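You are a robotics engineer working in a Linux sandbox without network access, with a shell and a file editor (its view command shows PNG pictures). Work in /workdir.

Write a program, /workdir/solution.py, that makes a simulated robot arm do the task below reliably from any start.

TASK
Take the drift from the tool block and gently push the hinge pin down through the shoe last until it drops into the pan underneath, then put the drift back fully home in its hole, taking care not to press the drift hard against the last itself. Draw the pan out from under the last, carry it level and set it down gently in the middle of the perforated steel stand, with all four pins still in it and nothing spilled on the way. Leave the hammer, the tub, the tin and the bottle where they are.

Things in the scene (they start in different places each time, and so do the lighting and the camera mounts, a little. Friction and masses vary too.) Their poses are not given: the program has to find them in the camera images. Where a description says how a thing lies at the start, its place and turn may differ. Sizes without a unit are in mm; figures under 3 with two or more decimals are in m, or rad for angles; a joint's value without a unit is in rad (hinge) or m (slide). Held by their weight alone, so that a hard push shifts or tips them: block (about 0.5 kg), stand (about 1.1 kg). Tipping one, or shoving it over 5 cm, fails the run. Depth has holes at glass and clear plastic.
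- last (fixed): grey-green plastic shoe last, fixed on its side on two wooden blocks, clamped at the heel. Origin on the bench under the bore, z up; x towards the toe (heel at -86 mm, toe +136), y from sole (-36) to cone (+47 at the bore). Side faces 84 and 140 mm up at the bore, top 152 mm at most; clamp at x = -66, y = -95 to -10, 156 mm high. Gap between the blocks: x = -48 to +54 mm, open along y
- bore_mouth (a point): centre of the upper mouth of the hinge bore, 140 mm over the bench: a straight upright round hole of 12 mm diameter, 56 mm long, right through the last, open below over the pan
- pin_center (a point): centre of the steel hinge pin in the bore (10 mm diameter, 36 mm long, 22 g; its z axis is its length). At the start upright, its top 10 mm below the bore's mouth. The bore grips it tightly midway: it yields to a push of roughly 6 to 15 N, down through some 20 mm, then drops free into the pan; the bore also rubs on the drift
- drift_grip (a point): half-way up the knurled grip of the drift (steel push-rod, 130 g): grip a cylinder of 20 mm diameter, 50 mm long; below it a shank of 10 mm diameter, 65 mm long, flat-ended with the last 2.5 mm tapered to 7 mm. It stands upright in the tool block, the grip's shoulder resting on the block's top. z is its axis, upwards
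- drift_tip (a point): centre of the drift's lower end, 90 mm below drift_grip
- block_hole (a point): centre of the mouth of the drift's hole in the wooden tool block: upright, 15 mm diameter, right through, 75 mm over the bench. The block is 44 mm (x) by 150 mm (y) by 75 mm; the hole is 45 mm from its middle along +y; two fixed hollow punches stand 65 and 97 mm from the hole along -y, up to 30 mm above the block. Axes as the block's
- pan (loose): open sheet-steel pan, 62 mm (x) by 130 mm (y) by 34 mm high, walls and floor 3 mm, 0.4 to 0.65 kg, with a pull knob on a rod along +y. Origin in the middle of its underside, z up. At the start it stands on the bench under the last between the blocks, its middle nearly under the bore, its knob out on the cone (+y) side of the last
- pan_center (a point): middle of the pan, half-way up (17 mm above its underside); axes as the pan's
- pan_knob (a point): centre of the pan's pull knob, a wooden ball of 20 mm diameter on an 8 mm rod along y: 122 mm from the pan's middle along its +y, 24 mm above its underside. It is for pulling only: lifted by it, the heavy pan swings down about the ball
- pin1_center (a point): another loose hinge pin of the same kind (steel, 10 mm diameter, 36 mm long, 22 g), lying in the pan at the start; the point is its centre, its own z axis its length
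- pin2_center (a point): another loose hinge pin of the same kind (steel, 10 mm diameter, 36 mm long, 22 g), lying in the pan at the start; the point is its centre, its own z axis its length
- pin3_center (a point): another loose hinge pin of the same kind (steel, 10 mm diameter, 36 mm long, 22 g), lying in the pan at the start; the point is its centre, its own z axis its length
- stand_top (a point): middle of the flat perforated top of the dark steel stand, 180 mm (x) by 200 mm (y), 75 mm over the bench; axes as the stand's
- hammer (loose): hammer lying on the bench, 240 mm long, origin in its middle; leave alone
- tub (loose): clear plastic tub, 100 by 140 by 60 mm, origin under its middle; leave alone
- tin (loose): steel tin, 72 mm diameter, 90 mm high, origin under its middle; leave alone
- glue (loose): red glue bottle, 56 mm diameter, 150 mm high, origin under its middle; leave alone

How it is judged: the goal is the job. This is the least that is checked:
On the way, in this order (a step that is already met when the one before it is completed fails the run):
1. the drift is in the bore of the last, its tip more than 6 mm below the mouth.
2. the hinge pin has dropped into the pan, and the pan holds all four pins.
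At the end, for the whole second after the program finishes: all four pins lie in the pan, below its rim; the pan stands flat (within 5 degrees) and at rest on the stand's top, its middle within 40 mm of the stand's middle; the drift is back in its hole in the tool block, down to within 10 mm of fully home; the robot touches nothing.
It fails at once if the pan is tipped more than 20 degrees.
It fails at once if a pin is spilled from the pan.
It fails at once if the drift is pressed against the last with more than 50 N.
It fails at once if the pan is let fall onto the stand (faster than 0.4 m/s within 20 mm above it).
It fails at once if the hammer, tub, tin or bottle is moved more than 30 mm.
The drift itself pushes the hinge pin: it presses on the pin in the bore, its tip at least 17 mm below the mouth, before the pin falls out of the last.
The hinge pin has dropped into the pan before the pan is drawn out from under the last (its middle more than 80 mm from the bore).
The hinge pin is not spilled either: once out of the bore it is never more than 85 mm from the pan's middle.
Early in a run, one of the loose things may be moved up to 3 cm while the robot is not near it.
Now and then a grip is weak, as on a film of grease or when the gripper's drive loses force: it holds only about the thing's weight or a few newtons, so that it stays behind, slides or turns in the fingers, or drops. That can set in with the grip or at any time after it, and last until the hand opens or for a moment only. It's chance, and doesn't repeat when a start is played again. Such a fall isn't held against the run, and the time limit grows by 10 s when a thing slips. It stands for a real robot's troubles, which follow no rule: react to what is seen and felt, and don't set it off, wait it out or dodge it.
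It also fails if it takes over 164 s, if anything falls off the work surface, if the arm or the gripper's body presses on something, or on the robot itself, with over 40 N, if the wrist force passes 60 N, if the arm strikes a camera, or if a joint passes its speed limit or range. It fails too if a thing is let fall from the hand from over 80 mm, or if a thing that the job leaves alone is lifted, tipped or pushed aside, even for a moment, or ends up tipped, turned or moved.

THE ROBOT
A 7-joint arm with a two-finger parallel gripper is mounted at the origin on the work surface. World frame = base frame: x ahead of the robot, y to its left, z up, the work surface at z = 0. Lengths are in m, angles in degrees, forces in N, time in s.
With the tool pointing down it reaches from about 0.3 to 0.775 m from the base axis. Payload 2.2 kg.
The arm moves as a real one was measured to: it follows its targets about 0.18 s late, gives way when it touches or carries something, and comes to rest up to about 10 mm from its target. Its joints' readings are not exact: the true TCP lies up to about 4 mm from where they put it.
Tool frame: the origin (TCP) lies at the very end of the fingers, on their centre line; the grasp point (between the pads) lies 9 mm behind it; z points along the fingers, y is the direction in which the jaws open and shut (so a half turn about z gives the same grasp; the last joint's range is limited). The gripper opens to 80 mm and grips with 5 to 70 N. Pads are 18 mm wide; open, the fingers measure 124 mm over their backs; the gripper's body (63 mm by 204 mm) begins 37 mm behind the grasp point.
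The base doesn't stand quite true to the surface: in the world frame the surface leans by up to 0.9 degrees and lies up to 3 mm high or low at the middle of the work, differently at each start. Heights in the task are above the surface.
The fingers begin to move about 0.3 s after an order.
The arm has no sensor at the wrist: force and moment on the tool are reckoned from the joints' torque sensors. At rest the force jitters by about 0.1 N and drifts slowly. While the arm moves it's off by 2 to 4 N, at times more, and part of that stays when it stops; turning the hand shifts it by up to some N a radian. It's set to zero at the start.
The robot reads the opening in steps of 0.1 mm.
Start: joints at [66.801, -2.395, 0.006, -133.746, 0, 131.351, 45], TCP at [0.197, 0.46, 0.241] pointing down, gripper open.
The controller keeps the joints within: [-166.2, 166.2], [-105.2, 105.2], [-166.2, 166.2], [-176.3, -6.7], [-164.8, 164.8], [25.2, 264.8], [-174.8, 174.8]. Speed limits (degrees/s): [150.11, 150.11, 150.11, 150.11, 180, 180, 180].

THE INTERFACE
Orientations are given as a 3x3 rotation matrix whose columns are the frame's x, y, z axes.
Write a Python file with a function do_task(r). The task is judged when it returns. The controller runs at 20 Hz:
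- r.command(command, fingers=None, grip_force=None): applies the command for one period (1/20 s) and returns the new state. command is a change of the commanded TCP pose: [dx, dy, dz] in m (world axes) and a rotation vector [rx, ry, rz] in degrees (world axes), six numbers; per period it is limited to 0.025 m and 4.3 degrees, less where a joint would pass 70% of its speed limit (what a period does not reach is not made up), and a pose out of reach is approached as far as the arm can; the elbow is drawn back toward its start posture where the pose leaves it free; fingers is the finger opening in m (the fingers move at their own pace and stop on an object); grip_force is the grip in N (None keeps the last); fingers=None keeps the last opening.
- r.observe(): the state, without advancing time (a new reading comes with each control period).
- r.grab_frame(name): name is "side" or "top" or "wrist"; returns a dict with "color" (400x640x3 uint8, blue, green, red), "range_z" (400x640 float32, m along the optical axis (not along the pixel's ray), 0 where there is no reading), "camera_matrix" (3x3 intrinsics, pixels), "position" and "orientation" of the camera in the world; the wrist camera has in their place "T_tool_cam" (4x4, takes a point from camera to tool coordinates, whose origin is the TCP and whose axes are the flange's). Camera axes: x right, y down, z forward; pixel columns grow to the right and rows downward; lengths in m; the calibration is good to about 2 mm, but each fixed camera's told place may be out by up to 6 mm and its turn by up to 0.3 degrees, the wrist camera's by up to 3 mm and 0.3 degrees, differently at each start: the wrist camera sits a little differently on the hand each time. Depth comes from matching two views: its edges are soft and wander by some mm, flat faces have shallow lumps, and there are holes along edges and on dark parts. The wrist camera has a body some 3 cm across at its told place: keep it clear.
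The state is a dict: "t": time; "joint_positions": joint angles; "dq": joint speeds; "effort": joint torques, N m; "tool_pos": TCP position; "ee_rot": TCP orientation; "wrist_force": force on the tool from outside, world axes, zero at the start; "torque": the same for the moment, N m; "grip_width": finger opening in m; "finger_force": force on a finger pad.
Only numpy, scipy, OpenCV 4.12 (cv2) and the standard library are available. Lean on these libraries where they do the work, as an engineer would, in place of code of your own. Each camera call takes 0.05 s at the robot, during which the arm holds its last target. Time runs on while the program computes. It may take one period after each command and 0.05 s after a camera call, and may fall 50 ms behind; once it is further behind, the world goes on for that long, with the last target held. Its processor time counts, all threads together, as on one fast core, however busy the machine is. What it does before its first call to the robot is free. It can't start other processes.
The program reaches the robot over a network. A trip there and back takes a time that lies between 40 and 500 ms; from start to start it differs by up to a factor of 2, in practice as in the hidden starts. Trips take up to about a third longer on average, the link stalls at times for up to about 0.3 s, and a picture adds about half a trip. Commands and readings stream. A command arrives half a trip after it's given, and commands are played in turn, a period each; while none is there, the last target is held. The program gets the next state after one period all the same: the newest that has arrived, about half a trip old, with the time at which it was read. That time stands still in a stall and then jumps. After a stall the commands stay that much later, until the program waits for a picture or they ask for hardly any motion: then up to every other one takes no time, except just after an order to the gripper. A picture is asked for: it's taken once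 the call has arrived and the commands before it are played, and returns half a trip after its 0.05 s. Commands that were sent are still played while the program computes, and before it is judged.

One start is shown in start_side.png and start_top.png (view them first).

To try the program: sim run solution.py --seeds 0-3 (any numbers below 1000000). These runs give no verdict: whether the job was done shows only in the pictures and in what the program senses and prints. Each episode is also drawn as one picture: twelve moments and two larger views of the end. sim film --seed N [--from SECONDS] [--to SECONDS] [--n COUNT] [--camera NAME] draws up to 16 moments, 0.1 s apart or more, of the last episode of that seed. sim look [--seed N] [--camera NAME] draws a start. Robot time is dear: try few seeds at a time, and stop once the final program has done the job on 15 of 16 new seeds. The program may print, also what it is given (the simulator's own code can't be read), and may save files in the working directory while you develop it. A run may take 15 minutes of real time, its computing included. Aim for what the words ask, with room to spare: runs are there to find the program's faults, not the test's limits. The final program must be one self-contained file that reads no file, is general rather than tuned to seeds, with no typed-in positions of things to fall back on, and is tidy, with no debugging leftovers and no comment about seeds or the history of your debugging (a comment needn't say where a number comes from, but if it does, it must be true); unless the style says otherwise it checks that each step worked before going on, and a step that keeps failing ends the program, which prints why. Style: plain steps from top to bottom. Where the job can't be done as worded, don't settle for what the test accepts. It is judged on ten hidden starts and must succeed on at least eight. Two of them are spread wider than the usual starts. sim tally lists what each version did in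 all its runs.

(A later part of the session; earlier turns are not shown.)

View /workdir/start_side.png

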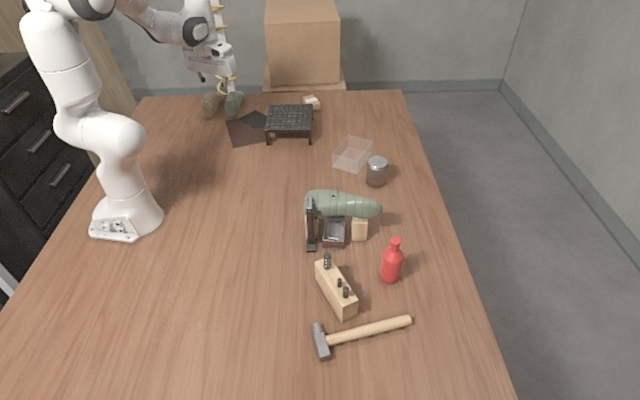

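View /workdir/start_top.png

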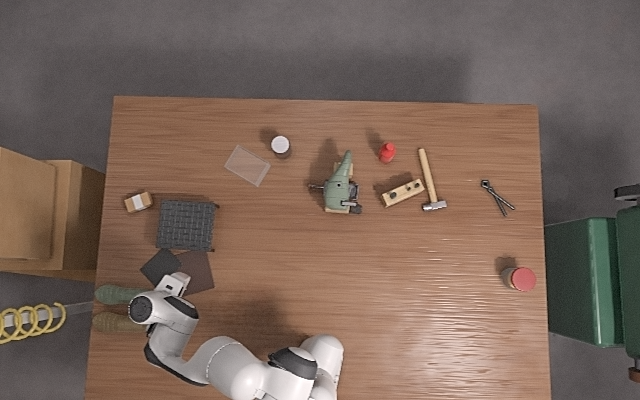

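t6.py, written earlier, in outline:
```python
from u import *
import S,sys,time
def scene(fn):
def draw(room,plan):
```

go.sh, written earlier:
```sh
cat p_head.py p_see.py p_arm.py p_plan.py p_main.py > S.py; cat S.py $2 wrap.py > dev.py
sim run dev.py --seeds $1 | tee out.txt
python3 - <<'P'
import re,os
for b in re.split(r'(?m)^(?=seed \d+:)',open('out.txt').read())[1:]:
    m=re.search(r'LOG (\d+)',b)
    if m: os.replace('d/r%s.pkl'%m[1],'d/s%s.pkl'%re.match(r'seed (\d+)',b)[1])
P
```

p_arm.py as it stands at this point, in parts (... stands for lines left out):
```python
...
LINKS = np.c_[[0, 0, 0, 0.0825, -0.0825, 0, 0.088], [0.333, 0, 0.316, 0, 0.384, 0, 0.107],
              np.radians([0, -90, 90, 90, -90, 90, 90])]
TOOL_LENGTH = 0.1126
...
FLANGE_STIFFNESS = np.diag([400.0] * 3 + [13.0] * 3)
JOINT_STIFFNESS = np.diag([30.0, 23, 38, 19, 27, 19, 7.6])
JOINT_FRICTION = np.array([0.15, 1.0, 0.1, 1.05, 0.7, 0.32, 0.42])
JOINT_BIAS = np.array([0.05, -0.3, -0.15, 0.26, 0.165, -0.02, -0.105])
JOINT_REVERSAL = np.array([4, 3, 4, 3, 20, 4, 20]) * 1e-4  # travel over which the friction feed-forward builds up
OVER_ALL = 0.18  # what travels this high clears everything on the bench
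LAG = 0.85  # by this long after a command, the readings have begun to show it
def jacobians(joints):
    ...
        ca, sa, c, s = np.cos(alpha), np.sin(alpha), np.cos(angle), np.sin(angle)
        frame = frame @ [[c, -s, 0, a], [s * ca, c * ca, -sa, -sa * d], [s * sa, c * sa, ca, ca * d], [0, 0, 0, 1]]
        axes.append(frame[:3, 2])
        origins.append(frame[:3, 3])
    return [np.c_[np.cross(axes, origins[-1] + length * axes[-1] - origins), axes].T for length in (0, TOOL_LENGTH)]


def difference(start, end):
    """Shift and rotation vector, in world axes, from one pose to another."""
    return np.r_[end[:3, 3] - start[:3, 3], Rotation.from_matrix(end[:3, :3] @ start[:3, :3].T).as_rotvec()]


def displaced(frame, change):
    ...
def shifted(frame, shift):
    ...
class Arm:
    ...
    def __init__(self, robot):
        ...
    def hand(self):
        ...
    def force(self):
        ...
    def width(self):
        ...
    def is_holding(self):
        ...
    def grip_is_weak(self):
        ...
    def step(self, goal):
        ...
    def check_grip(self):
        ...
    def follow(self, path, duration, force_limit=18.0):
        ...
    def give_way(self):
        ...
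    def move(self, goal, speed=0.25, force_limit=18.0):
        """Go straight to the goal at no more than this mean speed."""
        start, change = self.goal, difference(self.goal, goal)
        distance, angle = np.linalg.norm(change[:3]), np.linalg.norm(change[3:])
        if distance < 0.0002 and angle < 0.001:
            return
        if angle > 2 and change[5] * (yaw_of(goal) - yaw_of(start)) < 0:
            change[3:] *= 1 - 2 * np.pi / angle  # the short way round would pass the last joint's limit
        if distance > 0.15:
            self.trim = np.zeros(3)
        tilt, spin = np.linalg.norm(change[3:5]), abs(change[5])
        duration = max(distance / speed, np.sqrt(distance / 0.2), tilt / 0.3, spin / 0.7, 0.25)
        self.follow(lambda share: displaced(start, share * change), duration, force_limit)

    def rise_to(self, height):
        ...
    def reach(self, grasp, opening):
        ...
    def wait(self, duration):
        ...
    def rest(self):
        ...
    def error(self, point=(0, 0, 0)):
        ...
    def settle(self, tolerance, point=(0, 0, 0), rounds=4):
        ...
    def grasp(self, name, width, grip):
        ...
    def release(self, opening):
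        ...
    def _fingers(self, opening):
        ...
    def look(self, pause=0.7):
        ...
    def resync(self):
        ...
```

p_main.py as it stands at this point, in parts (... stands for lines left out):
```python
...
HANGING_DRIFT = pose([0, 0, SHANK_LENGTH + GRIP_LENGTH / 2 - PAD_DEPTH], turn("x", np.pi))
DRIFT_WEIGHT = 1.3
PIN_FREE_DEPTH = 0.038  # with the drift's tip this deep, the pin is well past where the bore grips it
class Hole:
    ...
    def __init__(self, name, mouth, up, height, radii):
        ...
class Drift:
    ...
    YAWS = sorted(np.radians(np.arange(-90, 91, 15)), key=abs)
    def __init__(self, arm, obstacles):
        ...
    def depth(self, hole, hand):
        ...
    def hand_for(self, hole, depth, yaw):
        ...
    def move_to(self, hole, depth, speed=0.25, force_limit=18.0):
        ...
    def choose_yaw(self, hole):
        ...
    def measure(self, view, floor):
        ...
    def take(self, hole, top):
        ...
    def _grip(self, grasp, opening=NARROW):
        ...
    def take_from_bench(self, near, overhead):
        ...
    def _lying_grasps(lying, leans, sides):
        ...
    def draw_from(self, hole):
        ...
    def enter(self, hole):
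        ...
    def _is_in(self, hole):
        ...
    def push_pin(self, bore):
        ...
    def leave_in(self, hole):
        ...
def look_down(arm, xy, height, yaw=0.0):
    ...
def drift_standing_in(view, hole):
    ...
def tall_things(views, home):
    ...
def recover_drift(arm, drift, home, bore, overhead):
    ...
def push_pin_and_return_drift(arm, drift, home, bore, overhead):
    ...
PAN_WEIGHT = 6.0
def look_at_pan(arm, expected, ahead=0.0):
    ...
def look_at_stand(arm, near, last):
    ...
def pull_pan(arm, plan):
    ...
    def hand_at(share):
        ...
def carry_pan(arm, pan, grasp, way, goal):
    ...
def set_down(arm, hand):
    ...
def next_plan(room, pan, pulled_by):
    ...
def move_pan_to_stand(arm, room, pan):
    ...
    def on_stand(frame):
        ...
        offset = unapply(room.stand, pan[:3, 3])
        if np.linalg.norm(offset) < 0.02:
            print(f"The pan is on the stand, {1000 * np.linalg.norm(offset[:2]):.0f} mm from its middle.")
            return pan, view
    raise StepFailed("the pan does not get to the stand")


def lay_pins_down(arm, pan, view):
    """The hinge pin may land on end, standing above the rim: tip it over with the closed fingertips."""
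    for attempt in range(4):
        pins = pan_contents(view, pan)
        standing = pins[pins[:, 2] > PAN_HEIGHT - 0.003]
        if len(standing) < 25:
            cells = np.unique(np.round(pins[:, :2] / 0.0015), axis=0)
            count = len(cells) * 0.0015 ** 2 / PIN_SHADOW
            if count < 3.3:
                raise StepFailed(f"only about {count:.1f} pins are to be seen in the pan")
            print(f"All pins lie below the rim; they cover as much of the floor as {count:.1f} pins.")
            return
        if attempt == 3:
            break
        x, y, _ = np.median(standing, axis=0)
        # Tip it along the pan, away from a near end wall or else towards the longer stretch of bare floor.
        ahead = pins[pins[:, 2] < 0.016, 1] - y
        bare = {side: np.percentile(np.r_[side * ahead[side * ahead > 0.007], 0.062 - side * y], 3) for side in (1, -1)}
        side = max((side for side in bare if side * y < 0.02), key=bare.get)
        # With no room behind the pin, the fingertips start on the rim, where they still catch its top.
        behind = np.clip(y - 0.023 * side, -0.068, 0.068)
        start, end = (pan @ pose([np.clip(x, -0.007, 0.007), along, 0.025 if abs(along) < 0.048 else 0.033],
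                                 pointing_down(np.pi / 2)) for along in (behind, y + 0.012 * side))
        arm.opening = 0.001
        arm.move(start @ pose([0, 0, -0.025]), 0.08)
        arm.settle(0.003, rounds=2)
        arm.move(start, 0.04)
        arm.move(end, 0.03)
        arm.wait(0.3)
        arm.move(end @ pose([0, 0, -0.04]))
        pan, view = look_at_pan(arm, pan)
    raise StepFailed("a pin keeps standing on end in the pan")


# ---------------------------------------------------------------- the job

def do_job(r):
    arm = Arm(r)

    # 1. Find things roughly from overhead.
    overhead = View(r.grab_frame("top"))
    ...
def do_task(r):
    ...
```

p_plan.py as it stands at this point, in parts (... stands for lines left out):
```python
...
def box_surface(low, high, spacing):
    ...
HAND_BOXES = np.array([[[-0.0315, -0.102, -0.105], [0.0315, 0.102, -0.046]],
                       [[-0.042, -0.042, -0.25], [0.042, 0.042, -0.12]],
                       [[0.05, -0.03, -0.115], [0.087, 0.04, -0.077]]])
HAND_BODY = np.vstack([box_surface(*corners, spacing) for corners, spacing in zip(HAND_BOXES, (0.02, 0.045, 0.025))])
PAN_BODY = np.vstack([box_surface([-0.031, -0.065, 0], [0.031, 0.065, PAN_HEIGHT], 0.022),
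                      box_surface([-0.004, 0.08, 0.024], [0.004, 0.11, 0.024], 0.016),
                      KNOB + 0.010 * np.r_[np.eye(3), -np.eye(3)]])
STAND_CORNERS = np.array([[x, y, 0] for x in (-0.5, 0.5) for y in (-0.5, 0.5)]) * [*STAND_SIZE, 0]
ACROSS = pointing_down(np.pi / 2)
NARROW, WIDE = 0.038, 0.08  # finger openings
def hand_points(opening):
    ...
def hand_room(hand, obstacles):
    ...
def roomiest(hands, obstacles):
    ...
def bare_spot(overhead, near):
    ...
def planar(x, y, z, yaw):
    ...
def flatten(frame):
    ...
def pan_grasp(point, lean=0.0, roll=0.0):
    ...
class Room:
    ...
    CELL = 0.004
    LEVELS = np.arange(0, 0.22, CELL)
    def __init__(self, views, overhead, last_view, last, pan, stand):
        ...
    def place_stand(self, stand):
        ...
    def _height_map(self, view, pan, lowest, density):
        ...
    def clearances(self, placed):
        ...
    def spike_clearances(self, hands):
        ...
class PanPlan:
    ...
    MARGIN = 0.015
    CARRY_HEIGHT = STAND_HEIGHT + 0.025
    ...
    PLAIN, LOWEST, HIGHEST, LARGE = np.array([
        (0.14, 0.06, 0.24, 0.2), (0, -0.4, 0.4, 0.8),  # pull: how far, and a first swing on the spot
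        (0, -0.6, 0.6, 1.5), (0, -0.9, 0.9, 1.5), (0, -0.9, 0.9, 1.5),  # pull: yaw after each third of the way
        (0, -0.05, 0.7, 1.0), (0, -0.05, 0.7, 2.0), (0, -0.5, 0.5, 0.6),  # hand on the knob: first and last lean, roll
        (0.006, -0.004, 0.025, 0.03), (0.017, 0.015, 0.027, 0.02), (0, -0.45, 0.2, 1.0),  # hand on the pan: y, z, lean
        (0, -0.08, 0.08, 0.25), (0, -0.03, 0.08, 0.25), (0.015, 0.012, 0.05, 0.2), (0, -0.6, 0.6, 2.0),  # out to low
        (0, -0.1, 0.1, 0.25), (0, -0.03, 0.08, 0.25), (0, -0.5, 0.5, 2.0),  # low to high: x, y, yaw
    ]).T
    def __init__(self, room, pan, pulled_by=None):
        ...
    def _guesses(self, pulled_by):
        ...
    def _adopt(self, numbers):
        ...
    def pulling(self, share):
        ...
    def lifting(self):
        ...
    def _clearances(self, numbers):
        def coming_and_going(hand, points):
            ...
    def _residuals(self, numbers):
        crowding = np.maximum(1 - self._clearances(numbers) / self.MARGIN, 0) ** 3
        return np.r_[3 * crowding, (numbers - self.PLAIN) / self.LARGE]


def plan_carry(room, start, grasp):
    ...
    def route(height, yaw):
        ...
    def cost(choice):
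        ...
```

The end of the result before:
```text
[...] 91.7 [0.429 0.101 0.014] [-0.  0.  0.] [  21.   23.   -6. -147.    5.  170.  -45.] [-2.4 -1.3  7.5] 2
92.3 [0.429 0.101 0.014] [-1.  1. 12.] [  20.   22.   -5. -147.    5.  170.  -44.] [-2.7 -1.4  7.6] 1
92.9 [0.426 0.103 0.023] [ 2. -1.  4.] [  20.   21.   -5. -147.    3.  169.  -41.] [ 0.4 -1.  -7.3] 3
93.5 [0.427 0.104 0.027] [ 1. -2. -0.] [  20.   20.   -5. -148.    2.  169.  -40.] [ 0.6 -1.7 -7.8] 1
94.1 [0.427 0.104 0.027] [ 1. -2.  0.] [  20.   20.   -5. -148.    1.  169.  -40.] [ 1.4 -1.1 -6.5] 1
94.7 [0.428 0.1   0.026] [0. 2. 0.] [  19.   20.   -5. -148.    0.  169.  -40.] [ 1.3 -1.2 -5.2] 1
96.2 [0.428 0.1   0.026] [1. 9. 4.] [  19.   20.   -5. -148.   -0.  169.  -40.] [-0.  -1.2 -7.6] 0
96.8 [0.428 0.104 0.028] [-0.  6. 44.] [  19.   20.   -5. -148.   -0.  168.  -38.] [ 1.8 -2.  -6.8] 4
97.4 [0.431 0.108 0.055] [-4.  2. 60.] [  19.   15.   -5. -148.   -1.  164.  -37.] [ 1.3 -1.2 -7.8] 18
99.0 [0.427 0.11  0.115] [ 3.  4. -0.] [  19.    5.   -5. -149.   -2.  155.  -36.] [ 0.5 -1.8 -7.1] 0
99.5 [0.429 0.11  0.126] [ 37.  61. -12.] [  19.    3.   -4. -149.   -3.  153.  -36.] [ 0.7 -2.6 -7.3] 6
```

```bash
cd /workdir && python3 - <<'E'
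s=open('p_arm.py').read()
def rep(a,b):
    global s
    assert s.count(a)==1,a
    s=s.replace(a,b)
rep('''def difference(start, end):''','''def wrist_bend(hand):
    """Angle from the fingers outwards to the forearm, with the elbow up. Near zero the joints must move fast."""
    (x, y, height), fingers = hand[:3, 3], hand[:3, 2]
    radius = np.hypot(x, y)
    tilt = np.arctan2(fingers[:2] @ [x, y] / radius, -fingers[2])
    # In the arm's plane, as complex numbers: real is down, imaginary is outwards.
    upper, fore = (complex(LINKS[row, 1], LINKS[3, 0]) for row in (2, 4))
    last = complex(LINKS[6, 1] + TOOL_LENGTH, LINKS[6, 0])
    wrist = complex(LINKS[0, 1] - height, radius) - last * np.exp(1j * tilt)
    cosine = (abs(wrist) ** 2 + abs(fore) ** 2 - abs(upper) ** 2) / (2 * abs(wrist * fore))
    return np.angle(wrist / fore) - np.arccos(min(cosine, 1)) - tilt


def difference(start, end):''')
rep('''        tilt, spin = np.linalg.norm(change[3:5]), abs(change[5])
''','''        if np.prod([wrist_bend(start) - 0.05, wrist_bend(goal) - 0.05]) < 0:
            speed = min(speed, 0.035)
        tilt, spin = np.linalg.norm(change[3:5]), abs(change[5])
''')
open('p_arm.py','w').write(s)
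E
cat > h_d.py <<'E'

import inspect as _in
_src=open('/workdir/p_main.py').read()
_src=_src[_src.index('def lay_pins_down'):_src.index('# ---------------------------------------------------------------- the job')]
_src=_src.replace("behind = np.clip(y - 0.023 * side, -0.068, 0.068)","behind = -0.064*side; print('rim sweep',x,y,side,flatten(pan))").replace("        pan, view = look_at_pan(arm, pan)","        pan, view = look_at_pan(arm, pan); print(flatten(pan))")
exec(_src)
E
cat > t15.py <<'E'
import pickle,numpy as np,sys,S
np.set_printoptions(precision=3,suppress=True,linewidth=200)
d=pickle.load(open(f'/workdir/d/s{sys.argv[1]}.pkl','rb'))
for p,g,s,R in d['log'][::16]:
    if float(sys.argv[2])<s['t']<float(sys.argv[3]): print(round(s['t'],1),s['tool_pos'],((g[:3,3]-s['tool_pos'])*1e3).round(),np.round(s['joint_positions']),np.round(s['wrist_force'],1),round(np.abs(s['dq']).max()),round(180-np.degrees(S.wrist_bend(S.pose(s['tool_pos'],s['ee_rot'])))))
E
bash go.sh 231 h_d.py | grep -v "measure\|find_mouth\|choose_yaw\|push_pin"; python3 t15.py 231 60 95;  python3 t15.py 206 62 86
```

```text
seed 231: ran (116.59 s, 5.0 s of it while the program computed)
  peaks (forces smoothed over 0.04 s; joint_speed as a share of its limit): {'wrist_N': 7.88, 'joint_speed': 0.65}
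  printed:
    [14.0]    . settle [-1.2  0.1 -0.9]
    [26.5]    . settle [ 0.4  0.9 -0.3]
    [33.6] The hinge pin is pushed out.
    [45.5]    . settle [ 0.2 -0.2 -0.8]
    [54.4] The drift is back home.
    [63.0]    . __init__ [ 0.0018  0.0042  0.     -0.014 ] 10.8 out [-0.0375  0.1379  0.      0.3144] [0.0818 0.0419] -0.34 low [-0.0378  0.1391  0.015   0.3306] high [-0.0379  0.1388  0.1     0.3304] [0.006 0.008] -0.0
    [70.5]    . settle [ 0.5 -1.2  1.1]
    [78.9]    . settle [-1.2  1.8 -0.9]
    [87.1]    . __init__ [-0.0347  0.1309  0.      0.2866] 6.7 out [-0.0347  0.1309  0.      0.2866] [0.     0.0437] 0.0 low [-0.0368  0.1502  0.0133  0.3354] high [-0.0372  0.1515  0.1     0.3403] [0.0061 0.008 ] -0.01
    [87.1]    . plan_carry [0.068  0.3435 0.1    0.3491]
    [94.7]    . settle [ 0.4  0.1 -1.6]
    [99.3]    . settle [0.8 1.7 0.2]
    [113.4] The pan is on the stand, 6 mm from its middle.
    [113.4] All pins lie below the rim; they cover as much of the floor as 4.1 pins.
    [113.4] Done.
    LOG 6922542821018
seed 231 drawn, picture: /workdir/pics/film_101_231.png
1 run
60.6 [0.533 0.319 0.279] [-16. -43.  -1.] [  15.   15.   17. -105.   -6.  120.   -6.] [-0.2 -0.4 -0.6] 0 120
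61.4 [0.523 0.287 0.278] [ -53. -158.   -8.] [  16.   11.   14. -111.   -3.  121.  -10.] [-0.5  2.2  2. ] 30 121
64.1 [0.471 0.127 0.27 ] [-2.  0. -3.] [  11.   -7.    4. -134.    1.  127.  -26.] [ 1.  -0.2 -0.2] 0 127
64.9 [0.473 0.123 0.259] [-14. -37. -76.] [  11.   -7.    4. -137.    0.  133.  -26.] [0.4 0.3 0.6] 39 133
65.7 [0.456 0.082 0.185] [  3.   2. -15.] [   8.   -6.    2. -157.   -7.  171.  -27.] [ 0.5 -0.9 -2.3] 17 171
66.4 [0.454 0.082 0.17 ] [  5.   2. -36.] [   6.   -4.    3. -158.  -12.  174.  -21.] [ 0.8 -1.6  0.7] 12 175
67.3 [0.45  0.08  0.133] [  9.   4. -35.] [   6.    3.   -2. -157.  -33.  181.   -4.] [-0.5 -0.5 -0.6] 15 182
68.1 [0.456 0.084 0.096] [  2.   1. -31.] [  21.   12.  -18. -154.  -36.  187.   -0.] [ 1.6  0.1 -0.3] 14 188
68.9 [0.457 0.084 0.064] [  6.   1. -14.] [  26.   19.  -20. -154.  -26.  193.   -5.] [ 1.   0.  -0.7] 11 193
69.7 [0.462 0.086 0.049] [ 11.  -1. -26.] [  25.   22.  -17. -153.  -18.  195.  -11.] [ 0.5 -1.  -0.5] 13 195
70.5 [0.472 0.087 0.022] [ 1. -1.  1.] [  22.   28.  -13. -149.  -13.  197.  -15.] [ 0.2 -0.5 -0.2] 6 197
71.2 [0.473 0.087 0.022] [-0. -1.  1.] [  21.   28.  -11. -149.   -9.  197.  -18.] [-0.1 -1.2 -0.1] 4 197
72.1 [0.473 0.087 0.021] [-1. -2.  2.] [  20.   28.  -10. -149.   -6.  197.  -21.] [-0.2 -2.   1.1] 3 197
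72.9 [0.474 0.087 0.021] [-6.  7.  2.] [  19.   28.   -8. -149.   -4.  197.  -23.] [-0.1 -1.1  1.7] 2 198
73.7 [0.467 0.091 0.021] [-19.  30.   1.] [  19.   27.   -7. -150.   -3.  197.  -27.] [ 0.6 -2.1 -1.7] 8 198
74.5 [0.447 0.119 0.021] [-23.  29.   0.] [  19.   26.   -4. -152.   -4.  199.  -33.] [ 1.1 -2.9 -2.7] 6 199
75.2 [0.428 0.14  0.021] [-28.  33.  -1.] [  19.   26.   -2. -154.   -5.  200.  -37.] [ 2.8 -2.4  0.1] 6 200
76.1 [0.404 0.165 0.021] [-2. 42. -1.] [  21.   25.   -0. -157.   -5.  201.  -41.] [ 1.9 -3.2 -0.5] 13 201
76.9 [0.403 0.202 0.021] [-0. 17. -1.] [  33.   26.   -3. -154.    7.  200.  -38.] [ 2.2 -2.8  0.6] 15 200
77.7 [0.404 0.214 0.021] [-1.  4. -1.] [  38.   26.   -6. -153.   10.  199.  -36.] [ 2.2 -2.6 -0. ] 1 199
78.5 [0.405 0.215 0.021] [-2.  4. -1.] [  39.   27.   -6. -153.   10.  199.  -35.] [ 2.1 -4.   0.3] 2 199
79.3 [0.404 0.217 0.021] [-1.  2. -1.] [  40.   27.   -7. -153.   10.  199.  -34.] [ 0.6 -2.  -0.9] 1 199
80.1 [0.402 0.219 0.019] [ 1. -0.  1.] [  41.   27.   -7. -153.    9.  198.  -33.] [ 3.8 -1.1 -0.8] 1 199
80.9 [0.402 0.219 0.019] [-12.  -5.  38.] [  41.   27.   -8. -153.    9.  198.  -33.] [ 2.7 -1.4 -0.8] 0 199
81.7 [0.392 0.219 0.059] [-2. -4. 22.] [  47.   18.  -14. -157.    8.  194.  -33.] [ 2.  -1.4  0.6] 7 194
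82.5 [0.392 0.216 0.079] [-2. -1. 37.] [  54.   14.  -20. -158.   11.  190.  -35.] [ 0.4 -2.9 -1.2] 20 190
83.3 [0.395 0.213 0.12 ] [-5.  2. 32.] [  91.    9.  -57. -159.   15.  183.  -38.] [ 1.4 -1.1 -3.1] 78 184
84.1 [0.383 0.215 0.149] [ 6. -0. 30.] [ 141.    8. -104. -160.   30.  176.  -50.] [ 0.6 -1.9 -1. ] 31 177
84.9 [0.391 0.214 0.178] [ 19. -57.   2.] [ 146.   18. -107. -157.   42.  167.  -58.] [ 1.3 -2.5 -1.7] 9 171
85.7 [0.406 0.161 0.178] [ 22. -52.   2.] [ 135.   22. -108. -153.   37.  150.  -63.] [ 0.9  0.1 -1.6] 42 156
88.3 [0.426 0.107 0.182] [ 5. -7. -3.] [ 119.   21. -103. -146.   29.  138.  -66.] [ 1.5 -1.5  1.6] 0 142
89.0 [0.429 0.1   0.177] [   1.    0. -120.] [ 116.   22. -100. -146.   29.  139.  -65.] [ 0.7 -1.9  2. ] 19 143
89.9 [0.422 0.101 0.055] [ 10.  -2. -36.] [  69.   23.  -47. -147.   41.  157.  -71.] [ 2.  -0.1  0.5] 19 163
90.7 [0.43  0.1   0.023] [ 2. -2. -8.] [  51.   25.  -30. -145.   39.  164.  -71.] [ 1.2 -0.9  1. ] 17 168
91.5 [0.433 0.098 0.014] [-2.  0.  1.] [  43.   26.  -23. -144.   32.  166.  -68.] [ 1.1 -0.5  0.3] 10 169
92.2 [0.435 0.098 0.012] [-4. -0.  3.] [  37.   25.  -19. -144.   25.  167.  -63.] [ 1.4 -1.5  0.3] 8 169
93.0 [0.43  0.102 0.023] [ 2. -3. -8.] [  35.   22.  -17. -146.   18.  167.  -56.] [ 0.1 -0.5 -1.6] 7 168
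93.8 [0.429 0.101 0.022] [ 3. -3. -7.] [  32.   22.  -14. -146.   14.  167.  -53.] [ 1.4 -1.4  0.4] 5 168
94.7 [0.431 0.098 0.017] [ 0.  0. -2.] [  26.   23.  -10. -146.   10.  169.  -52.] [ 1.2 -1.2  2.2] 3 169
66.7 [0.731 0.141 0.271] [-1. -2. -3.] [  9.  40.   3. -67.  -2. 106. -27.] [0.4 0.1 0.6] 0 106
67.5 [0.734 0.136 0.262] [-22. -33. -56.] [ 10.  38.   1. -73.  -2. 114. -28.] [ 0.7 -0.2  0.7] 35 114
68.3 [0.72  0.096 0.194] [-15.  -7. -18.] [  11.   29.   -3. -105.   -8.  157.  -28.] [0.5 0.5 0.5] 53 158
69.1 [0.704 0.087 0.169] [   1.    1. -119.] [  15.   29.   -9. -113.  -11.  171.  -24.] [ 0.6 -1.1  2.5] 10 171
69.9 [0.704 0.087 0.048] [ 19.   0. -30.] [  17.   45.  -11. -109.  -11.  182.  -22.] [ 0.5 -1.3  0.3] 2 183
70.8 [0.722 0.086 0.016] [ 3.  1. -0.] [  16.   51.  -11. -102.  -10.  182.  -22.] [-3.1 -2.   5.1] 2 183
71.5 [0.724 0.086 0.016] [ 1.  1. -1.] [  16.   51.  -11. -102.   -8.  182.  -23.] [ 0.9 -0.8 -0.5] 2 183
72.3 [0.724 0.085 0.016] [ 1.  1. -0.] [  16.   51.  -11. -102.   -7.  182.  -24.] [ 0.7  0.1 -0.7] 1 183
73.1 [0.725 0.085 0.016] [-0.  4. -0.] [  16.   52.  -10. -102.   -6.  182.  -25.] [ 1.4  0.5 -0.9] 1 182
73.9 [0.724 0.086 0.016] [-5. 31. -1.] [  16.   51.  -10. -102.   -6.  182.  -26.] [ 1.3 -1.5  0.4] 3 182
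74.7 [0.717 0.116 0.016] [-10.  33.  -1.] [  17.   51.   -9. -103.   -6.  182.  -28.] [ 0.7 -1.9 -0. ] 2 183
75.5 [0.705 0.149 0.015] [-34.  24.  -3.] [  18.   50.   -7. -104.   -6.  184.  -32.] [ 1.9 -1.5  1.6] 17 184
76.3 [0.672 0.17  0.015] [-31.  24.  -3.] [   9.   47.    4. -110.  -11.  187.  -44.] [ 3.1 -1.7  1.2] 16 187
77.1 [0.647 0.19  0.015] [15. 44. -3.] [   4.   46.   10. -114.  -11.  188.  -52.] [ 2.9 -3.1  3.1] 24 189
77.9 [0.663 0.232 0.015] [17. 25. -3.] [  26.   48.   -6. -109.    4.  186.  -38.] [ 1.5 -1.5  1.2] 24 187
78.8 [0.681 0.253 0.015] [-1.  4. -3.] [  36.   52.  -15. -102.    8.  181.  -26.] [ 0.5 -0.4  0.3] 2 182
79.5 [0.682 0.254 0.015] [-1.  3. -3.] [  36.   52.  -15. -102.    6.  181.  -24.] [ 0.1 -0.9  0.5] 3 182
80.3 [0.683 0.256 0.015] [-2.  1. -3.] [  36.   52.  -15. -102.    4.  181.  -22.] [ 1.6 -0.5  1.4] 2 182
81.2 [0.68  0.256 0.019] [-19.  -0.  95.] [  36.   52.  -16. -103.    3.  181.  -20.] [ 1.7 -0.8 -0. ] 15 182
81.9 [0.669 0.257 0.123] [ -7. -11.  57.] [  39.   37.  -18. -110.   -2.  174.  -20.] [ 1.5 -0.2 -0.4] 37 175
82.7 [0.661 0.237 0.177] [ 17. -75.   3.] [  35.   28.  -16. -111.   -3.  162.  -22.] [0.3 0.7 0.2] 30 163
83.5 [0.672 0.148 0.189] [10. -4. -9.] [ 19.  31.  -8. -96.   3. 128. -35.] [-0.3 -0.3 -0.3] 25 128
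85.9 [0.682 0.145 0.18 ] [-1. 11.  0.] [ 15.  34.  -4. -90.   3. 124. -37.] [-0.3  0.2  0.1] 0 124
```

```bash
cd /workdir && python3 - <<'E'
s=open('p_plan.py').read()
def rep(a,b):
    global s
    assert s.count(a)==1,a
    s=s.replace(a,b)
rep('''        return np.r_[3 * crowding, (numbers - self.PLAIN) / self.LARGE]
''','''        # Keep the wrist from straightening, above all near the base, where the elbow then swings far out.
        hands = self.frame @ [self.pulling(0)[1], self.pulling(1)[1], planar(*self.out) @ self.grasp]
        cramp = [max(0.1 - wrist_bend(hand), 0) * np.interp(np.hypot(*hand[:2, 3]), [0.5, 0.7], [6, 1])
                 for hand in hands]
        return np.r_[3 * crowding, cramp, (numbers - self.PLAIN) / self.LARGE]
''')
open('p_plan.py','w').write(s)
s=open('p_arm.py').read()
rep('''        if np.prod([wrist_bend(start) - 0.05, wrist_bend(goal) - 0.05]) < 0:
''','''        if (wrist_bend(start) > 0.05) != (wrist_bend(goal) > 0.05):  # the wrist straightens on the way
''')
open('p_arm.py','w').write(s)
E
cat p_head.py p_see.py p_arm.py p_plan.py p_main.py > S.py; cat > t16.py <<'E'
from t6 import *
from multiprocessing import Pool
def job(n):
    d=pickle.load(open(f'd/{n}.pkl','rb'))
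    room,pan,stand,pv=scene(f'd/{n}.pkl');t=time.process_time();P=S.PanPlan(room,pan);t=time.process_time()-t
    H=P.frame@[P.pulling(0)[1],P.pulling(1)[1],S.planar(*P.out)@P.grasp]
    return ' '.join(map(str,(n,round(t,1),round(P.clearance*1e3,1),P.numbers[:8].round(2),'r',np.hypot(*H[0][:2,3]).round(2),[round(np.degrees(S.wrist_bend(h))) for h in H])))
print('\n'.join(Pool().map(job,"s231 s18 s28 s27 s22 s3 s100 s101 s102 s103 s104 s105 s13 s16 s33 s206 s213 s308 s316 s208".split(),1)))
E
OMP_NUM_THREADS=1 OPENBLAS_NUM_THREADS=1 python3 t16.py
```

```text
s231 2.8 11.4 [ 0.08 -0.   -0.03 -0.03 -0.11 -0.    0.39  0.05] r 0.48 [19, 6, 17]
s18 4.2 5.8 [ 0.17  0.03  0.15  0.41  0.78  0.19  0.3  -0.39] r 0.71 [1, 2, 25]
s28 0.9 10.9 [ 0.09 -0.01 -0.05 -0.06 -0.03  0.    0.52  0.13] r 0.62 [40, 21, 28]
s27 0.6 11.6 [ 0.13  0.01  0.03  0.04  0.07  0.    0.09 -0.12] r 0.66 [23, 24, 32]
s22 0.0 14.7 [0.14 0.   0.   0.   0.   0.   0.   0.  ] r 0.53 [20, 23, 20]
s3 1.0 11.0 [ 0.09 -0.01 -0.03 -0.04 -0.02 -0.    0.42 -0.01] r 0.6 [25, 18, 25]
s100 1.0 12.8 [ 0.14 -0.   -0.02 -0.   -0.02 -0.    0.03  0.  ] r 0.68 [37, 42, 39]
s101 1.1 9.7 [ 0.19  0.05  0.31  0.34  0.43 -0.05  0.   -0.21] r 0.7 [19, 11, 30]
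s102 0.0 17.1 [0.14 0.   0.   0.   0.   0.   0.   0.  ] r 0.53 [19, 25, 19]
s103 0.0 11.3 [0.14 0.   0.   0.   0.   0.   0.   0.  ] r 0.56 [22, 19, 21]
s104 0.0 18.3 [0.14 0.   0.   0.   0.   0.   0.   0.  ] r 0.52 [19, 25, 19]
s105 5.8 5.6 [ 0.18  0.03  0.25  0.27  0.75  0.13  0.31 -0.39] r 0.69 [3, 5, 28]
s13 1.1 12.6 [ 0.14  0.01  0.06  0.14  0.14  0.   -0.   -0.01] r 0.63 [31, 32, 30]
s16 0.0 17.3 [0.14 0.   0.   0.   0.   0.   0.   0.  ] r 0.54 [21, 26, 22]
s33 1.1 12.3 [ 0.1  -0.   -0.01 -0.01 -0.    0.    0.21 -0.  ] r 0.57 [25, 21, 24]
s206 5.5 6.1 [ 0.15  0.05  0.15  0.3   0.51 -0.01  0.   -0.5 ] r 0.73 [-3, -8, 36]
s213 8.8 -1.8 [ 0.08 -0.31 -0.28 -0.3  -0.29  0.33 -0.05  0.32] r 0.61 [60, 67, 35]
s308 1.1 9.8 [ 0.08 -0.09  0.13  0.15  0.28  0.12  0.52 -0.2 ] r 0.67 [16, 15, 28]
s316 2.0 10.5 [ 0.07  0.   -0.   -0.   -0.07  0.    0.65  0.  ] r 0.57 [24, 14, 24]
s208 0.8 9.6 [ 0.16 -0.21 -0.05 -0.04  0.06  0.    0.05 -0.  ] r 0.51 [18, 22, 19]
```

```bash
cd /workdir && bash go.sh 231,223 h_d.py | grep -v "measure\|find_mouth\|choose_yaw\|push_pin"; sim tally | tail -1
```

```text
seed 231: ran (104.8 s, 5.01 s of it while the program computed)
  peaks (forces smoothed over 0.04 s; joint_speed as a share of its limit): {'wrist_N': 7.85, 'joint_speed': 0.35}
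  printed:
    [12.4]    . settle [-1.5  0.1 -0.9]
    [24.8]    . settle [ 0.3  1.  -0.1]
    [31.8] The hinge pin is pushed out.
    [42.6]    . settle [ 0.  -0.7 -0.8]
    [51.6] The drift is back home.
    [59.9]    . __init__ [ 0.0018  0.0039  0.     -0.014 ] 11.6 out [ 0.0051  0.0754  0.     -0.1052] [0.     0.3875] 0.04 low [ 0.0349  0.1039  0.012  -0.371 ] high [ 0.0553  0.126   0.1    -0.4654] [0.0072 0.0081] -0.15
    [65.8]    . settle [-0.7  0.3  0. ]
    [71.6]    . settle [-1.2  3.9 -1.6]
    [77.1]    . __init__ [ 0.0054  0.0746  0.     -0.1329] 11.2 out [ 0.0054  0.0746  0.     -0.1329] [0.     0.0039] 0.0 low [ 0.0351  0.1039  0.012  -0.3749] high [ 0.0551  0.1261  0.1    -0.4614] [0.0081 0.0081] -0.17
    [77.1]    . plan_carry [ 0.0664  0.3425  0.1    -0.3491]
    [83.1]    . settle [ 0.5 -0.4  0.1]
    [86.5]    . settle [1.  0.3 0.7]
    [101.2] The pan is on the stand, 6 mm from its middle.
    [101.2] All pins lie below the rim; they cover as much of the floor as 3.7 pins.
    [101.2] Done.
    LOG 7184849373157
seed 223: ran (114.62 s, 5.12 s of it while the program computed)
  peaks (forces smoothed over 0.04 s; joint_speed as a share of its limit): {'wrist_N': 7.44, 'joint_speed': 0.32}
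  printed:
    [15.1]    . settle [-0.7  0.3 -0.6]
    [27.5]    . settle [-0.6  0.9 -0.2]
    [34.5] The hinge pin is pushed out.
    [46.2]    . settle [-0.8 -0.8 -0.7]
    [55.1] The drift is back home.
    [64.2]    . __init__ [ 0.0053 -0.0056  0.      0.042 ] 14.9 out [0.0042 0.14   0.     0.    ] [0. 0.] 0.0 low [0.0042 0.14   0.015  0.    ] high [0.0042 0.14   0.1    0.    ] [0.006 0.008] -0.0
    [68.8]    . settle [-0.5 -0.2 -0.1]
    [74.5]    . settle [-0.2  2.6 -1.8]
    [79.6]    . __init__ [ 0.0052  0.1391  0.     -0.0139] 22.1 out [ 0.0052  0.1391  0.     -0.0139] [0. 0.] 0.0 low [ 0.0052  0.1391  0.015  -0.0139] high [ 0.0052  0.1391  0.1    -0.0139] [0.006 0.008] -0.0
    [79.6]    . plan_carry [-0.079   0.4138  0.1     0.    ]
    [83.7]    . settle [-0.7 -0.1 -0.2]
    [88.0]    . settle [ 0.1  0.  -0.7]
    [102.4] The pan is on the stand, 8 mm from its middle.
    [102.4] rim sweep -0.0008431707664575743 0.008557462405074493 -1 [ 0.5146  0.3103  0.0741 -0.1046]
    [105.7]    . settle [-1.6  1.5 -0.6]
    [111.8] [ 0.5155  0.311   0.074  -0.1046]
    [111.8] All pins lie below the rim; they cover as much of the floor as 4.1 pins.
    [111.8] Done.
    LOG 7184626751814
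seed 223 drawn, picture: /workdir/pics/film_103_223.png
seed 231 drawn, picture: /workdir/pics/film_103_231.png
2 run
version 24, dev.py: 2 runs, on seeds 223,231; peak wrist force 8 N, highest fall 51 mm, largest shift of a thing to be left alone 0 mm
```

```bash
cd /workdir && cat p_head.py p_see.py p_arm.py p_plan.py p_main.py > solution.py && python3 -m py_compile solution.py && awk 'length>120' solution.py; sim run solution.py --seeds 232-235 2>&1 | grep -v "pushed out\|back home\|drawn\|printed"
```

```text
seed 232: ran (99.41 s, 5.33 s of it while the program computed)
  peaks (forces smoothed over 0.04 s; joint_speed as a share of its limit): {'wrist_N': 7.75, 'joint_speed': 0.32}
    The grip on the knob is weak (17 N); gripping again.
    The pan is on the stand, 11 mm from its middle.
    All pins lie below the rim; they cover as much of the floor as 4.2 pins.
    Done.
seed 233: ran (104.27 s, 5.03 s of it while the program computed)
  peaks (forces smoothed over 0.04 s; joint_speed as a share of its limit): {'wrist_N': 7.78, 'joint_speed': 0.52}
    The pan is on the stand, 8 mm from its middle.
    All pins lie below the rim; they cover as much of the floor as 4.3 pins.
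    Done.
seed 234: ran (95.53 s, 5.36 s of it while the program computed)
  peaks (forces smoothed over 0.04 s; joint_speed as a share of its limit): {'wrist_N': 7.79, 'joint_speed': 0.32}
    The pan is on the stand, 9 mm from its middle.
    All pins lie below the rim; they cover as much of the floor as 4.2 pins.
    Done.
seed 235: ran (113.87 s, 5.46 s of it while the program computed)
  peaks (forces smoothed over 0.04 s; joint_speed as a share of its limit): {'wrist_N': 6.78, 'joint_speed': 0.31}
    The pan is on the stand, 3 mm from its middle.
    All pins lie below the rim; they cover as much of the floor as 4.2 pins.
    Done.
4 run
```

```bash
cd /workdir && sim run solution.py --seeds 236-239 2>&1 | grep -v "pushed out\|back home\|drawn\|printed"; sim tally | tail -1
```

```text
seed 236: ran (108.24 s, 6.17 s of it while the program computed)
  peaks (forces smoothed over 0.04 s; joint_speed as a share of its limit): {'wrist_N': 7.36, 'joint_speed': 0.29}
    The pan is on the stand, 8 mm from its middle.
    All pins lie below the rim; they cover as much of the floor as 3.9 pins.
    Done.
seed 237: ran (106.22 s, 6.11 s of it while the program computed)
  peaks (forces smoothed over 0.04 s; joint_speed as a share of its limit): {'wrist_N': 7.8, 'joint_speed': 0.36}
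    The pan is on the stand, 5 mm from its middle.
    All pins lie below the rim; they cover as much of the floor as 4.3 pins.
    Done.
seed 238: ran (101.24 s, 5.6 s of it while the program computed)
  peaks (forces smoothed over 0.04 s; joint_speed as a share of its limit): {'wrist_N': 7.86, 'joint_speed': 0.35}
    The pan is on the stand, 9 mm from its middle.
    All pins lie below the rim; they cover as much of the floor as 4.1 pins.
    Done.
seed 239: ran (93.67 s, 5.44 s of it while the program computed)
  peaks (forces smoothed over 0.04 s; joint_speed as a share of its limit): {'wrist_N': 7.2, 'joint_speed': 0.28}
    The pan is on the stand, 4 mm from its middle.
    All pins lie below the rim; they cover as much of the floor as 4.2 pins.
    Done.
4 run
version 25, solution.py as it stands: 8 runs, on seeds 232-239; peak wrist force 8 N, highest fall 57 mm, largest shift of a thing to be left alone 0 mm
```

```bash
cd /workdir && sim run solution.py --seeds 240-243 2>&1 | grep -v "pushed out\|back home\|drawn\|printed"; sim tally | tail -1
```

```text
seed 240: ran (117.3 s, 5.94 s of it while the program computed)
  peaks (forces smoothed over 0.04 s; joint_speed as a share of its limit): {'wrist_N': 7.94, 'joint_speed': 0.4}
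    The pan is on the stand, 11 mm from its middle.
    All pins lie below the rim; they cover as much of the floor as 4.1 pins.
    Done.
seed 241: ran (104.57 s, 5.68 s of it while the program computed)
  peaks (forces smoothed over 0.04 s; joint_speed as a share of its limit): {'wrist_N': 7.75, 'joint_speed': 0.33}
    The pan is on the stand, 8 mm from its middle.
    All pins lie below the rim; they cover as much of the floor as 3.8 pins.
    Done.
seed 242: ran (101.19 s, 5.06 s of it while the program computed)
  peaks (forces smoothed over 0.04 s; joint_speed as a share of its limit): {'wrist_N': 6.66, 'joint_speed': 0.3}
    The pan is on the stand, 7 mm from its middle.
    All pins lie below the rim; they cover as much of the floor as 4.0 pins.
    Done.
seed 243: ran (111.07 s, 13.21 s of it while the program computed)
  peaks (forces smoothed over 0.04 s; joint_speed as a share of its limit): {'wrist_N': 7.2, 'joint_speed': 0.39}
    The pan is on the stand, 8 mm from its middle.
    All pins lie below the rim; they cover as much of the floor as 4.0 pins.
    Done.
4 run
version 25, solution.py as it stands: 12 runs, on seeds 232-243; peak wrist force 8 N, highest fall 57 mm, largest shift of a thing to be left alone 0 mm
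```

```bash
cd /workdir && sim run solution.py --seeds 244-247 2>&1 | grep -v "pushed out\|back home\|drawn\|printed"; sim tally | tail -1
python3 - <<'E'
import cv2,glob,numpy as np
T=[];U=[]
for s in range(232,248):
    im=cv2.imread(sorted(glob.glob(f'pics/film_*_{s}.png'))[-1])
    c=cv2.resize(im[675:1075,80:470],(320,328)); cv2.putText(c,str(s),(2,18),0,.7,(0,255,255),2); T.append(c)
    c=np.hstack([im[50:225,70:250],im[500:675,970:1150]]); cv2.putText(c,str(s),(2,18),0,.6,(0,255,255),2); U.append(cv2.resize(c,None,fx=1.25,fy=1.25))
cv2.imwrite('a.png',np.vstack([np.hstack(T[i:i+4]) for i in range(0,16,4)]))
cv2.imwrite('b.png',np.vstack([np.hstack(U[i:i+4]) for i in range(0,16,4)]))
E
```

View /workdir/a.png

View /workdir/b.png

```text
seed 244: ran (102.53 s, 4.13 s of it while the program computed)
  peaks (forces smoothed over 0.04 s; joint_speed as a share of its limit): {'wrist_N': 7.28, 'joint_speed': 0.3}
    The pan is on the stand, 11 mm from its middle.
    All pins lie below the rim; they cover as much of the floor as 4.2 pins.
    Done.
seed 245: ran (113.73 s, 5.08 s of it while the program computed)
  peaks (forces smoothed over 0.04 s; joint_speed as a share of its limit): {'wrist_N': 7.85, 'joint_speed': 0.31}
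    The pan is on the stand, 6 mm from its middle.
    All pins lie below the rim; they cover as much of the floor as 4.1 pins.
    Done.
seed 246: ran (105.51 s, 4.67 s of it while the program computed)
  peaks (forces smoothed over 0.04 s; joint_speed as a share of its limit): {'wrist_N': 7.29, 'joint_speed': 0.37}
    The pan is on the stand, 7 mm from its middle.
    All pins lie below the rim; they cover as much of the floor as 4.3 pins.
    Done.
seed 247: ran (118.43 s, 6.03 s of it while the program computed)
  peaks (forces smoothed over 0.04 s; joint_speed as a share of its limit): {'wrist_N': 7.1, 'joint_speed': 0.31}
    The pan is on the stand, 11 mm from its middle.
    All pins lie below the rim; they cover as much of the floor as 3.9 pins.
    Done.
4 run
version 25, solution.py as it stands: 16 runs, on seeds 232-247; peak wrist force 8 N, highest fall 57 mm, largest shift of a thing to be left alone 0 mm
```

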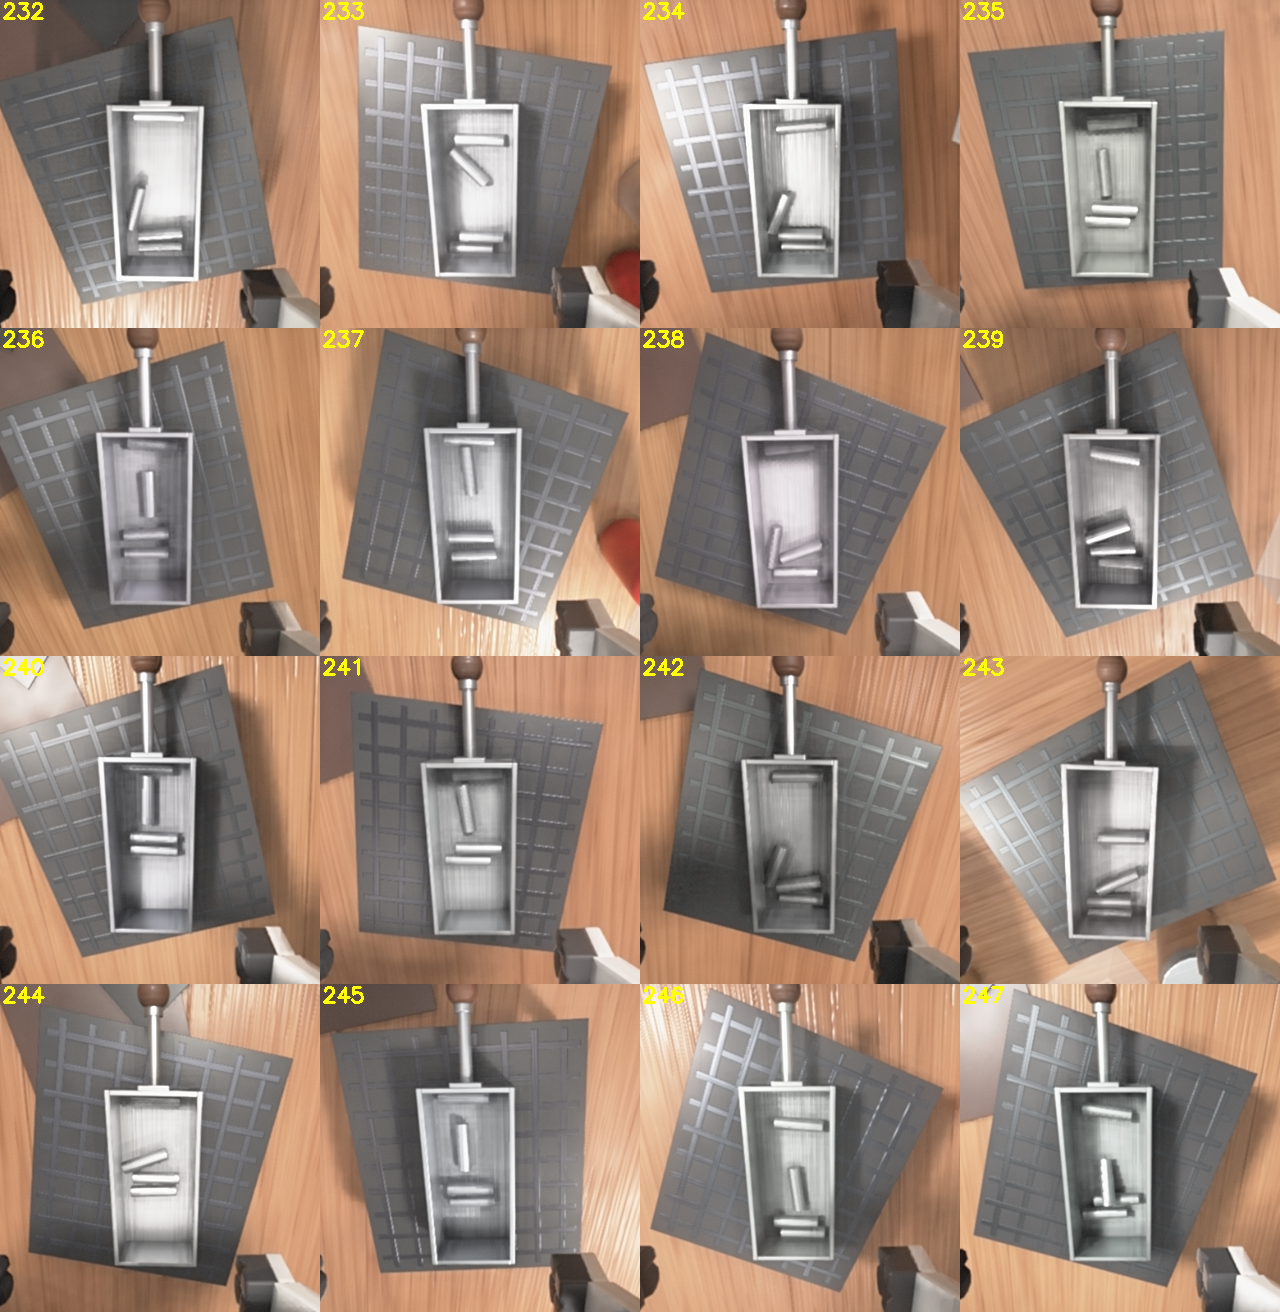

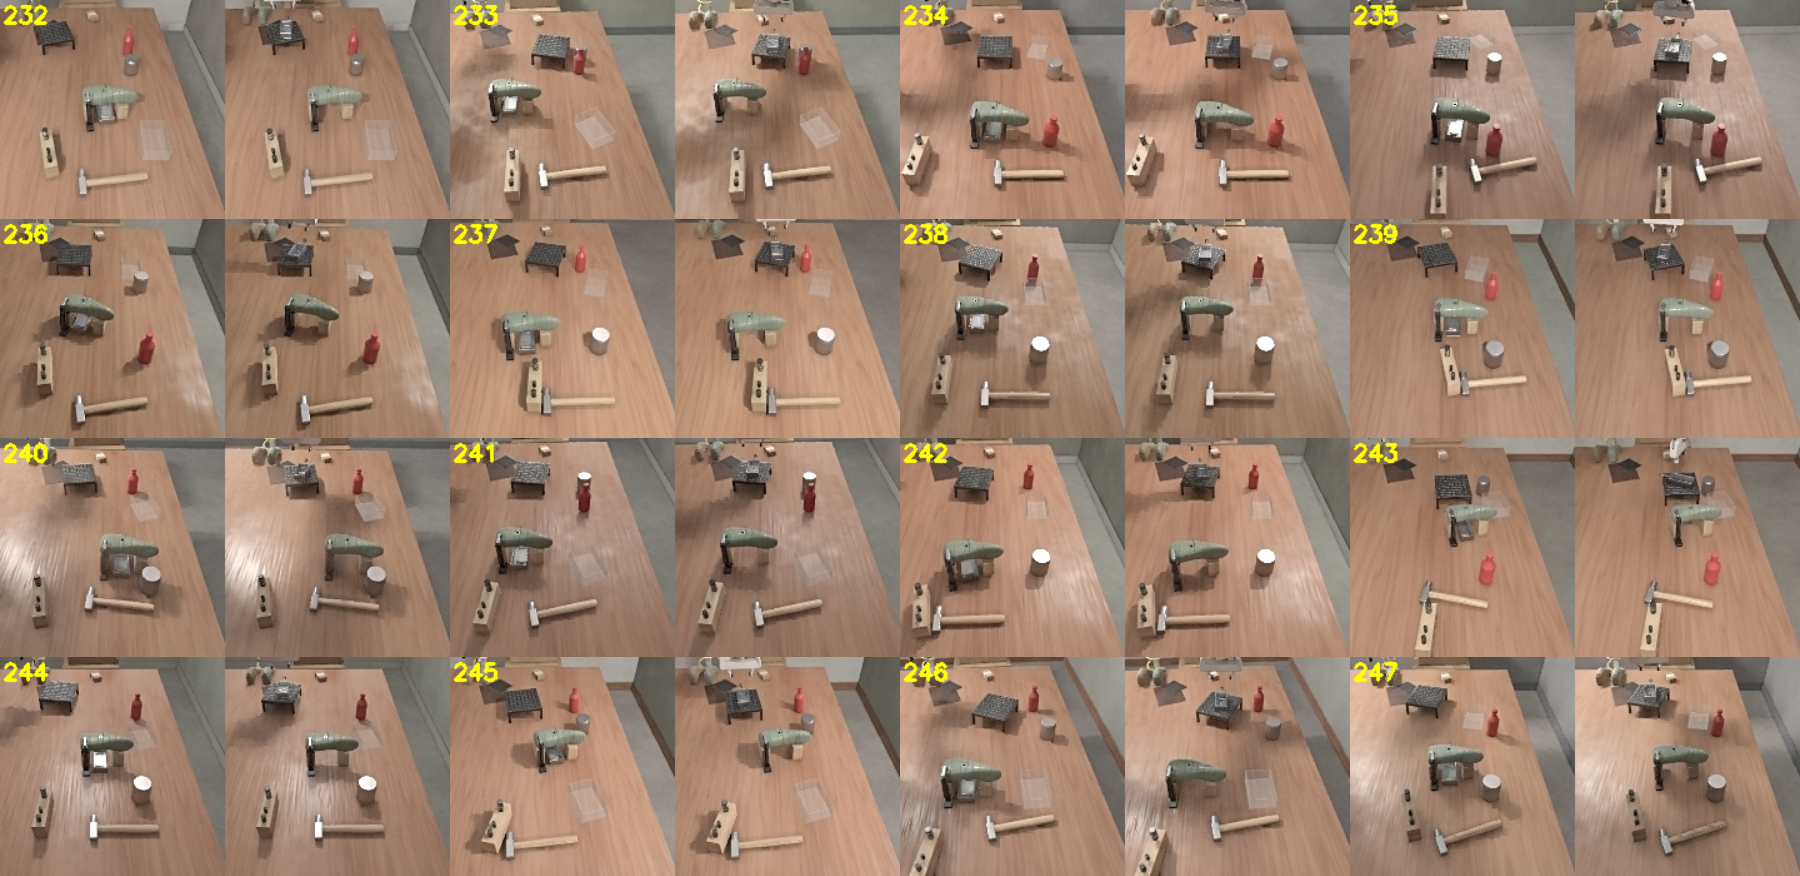

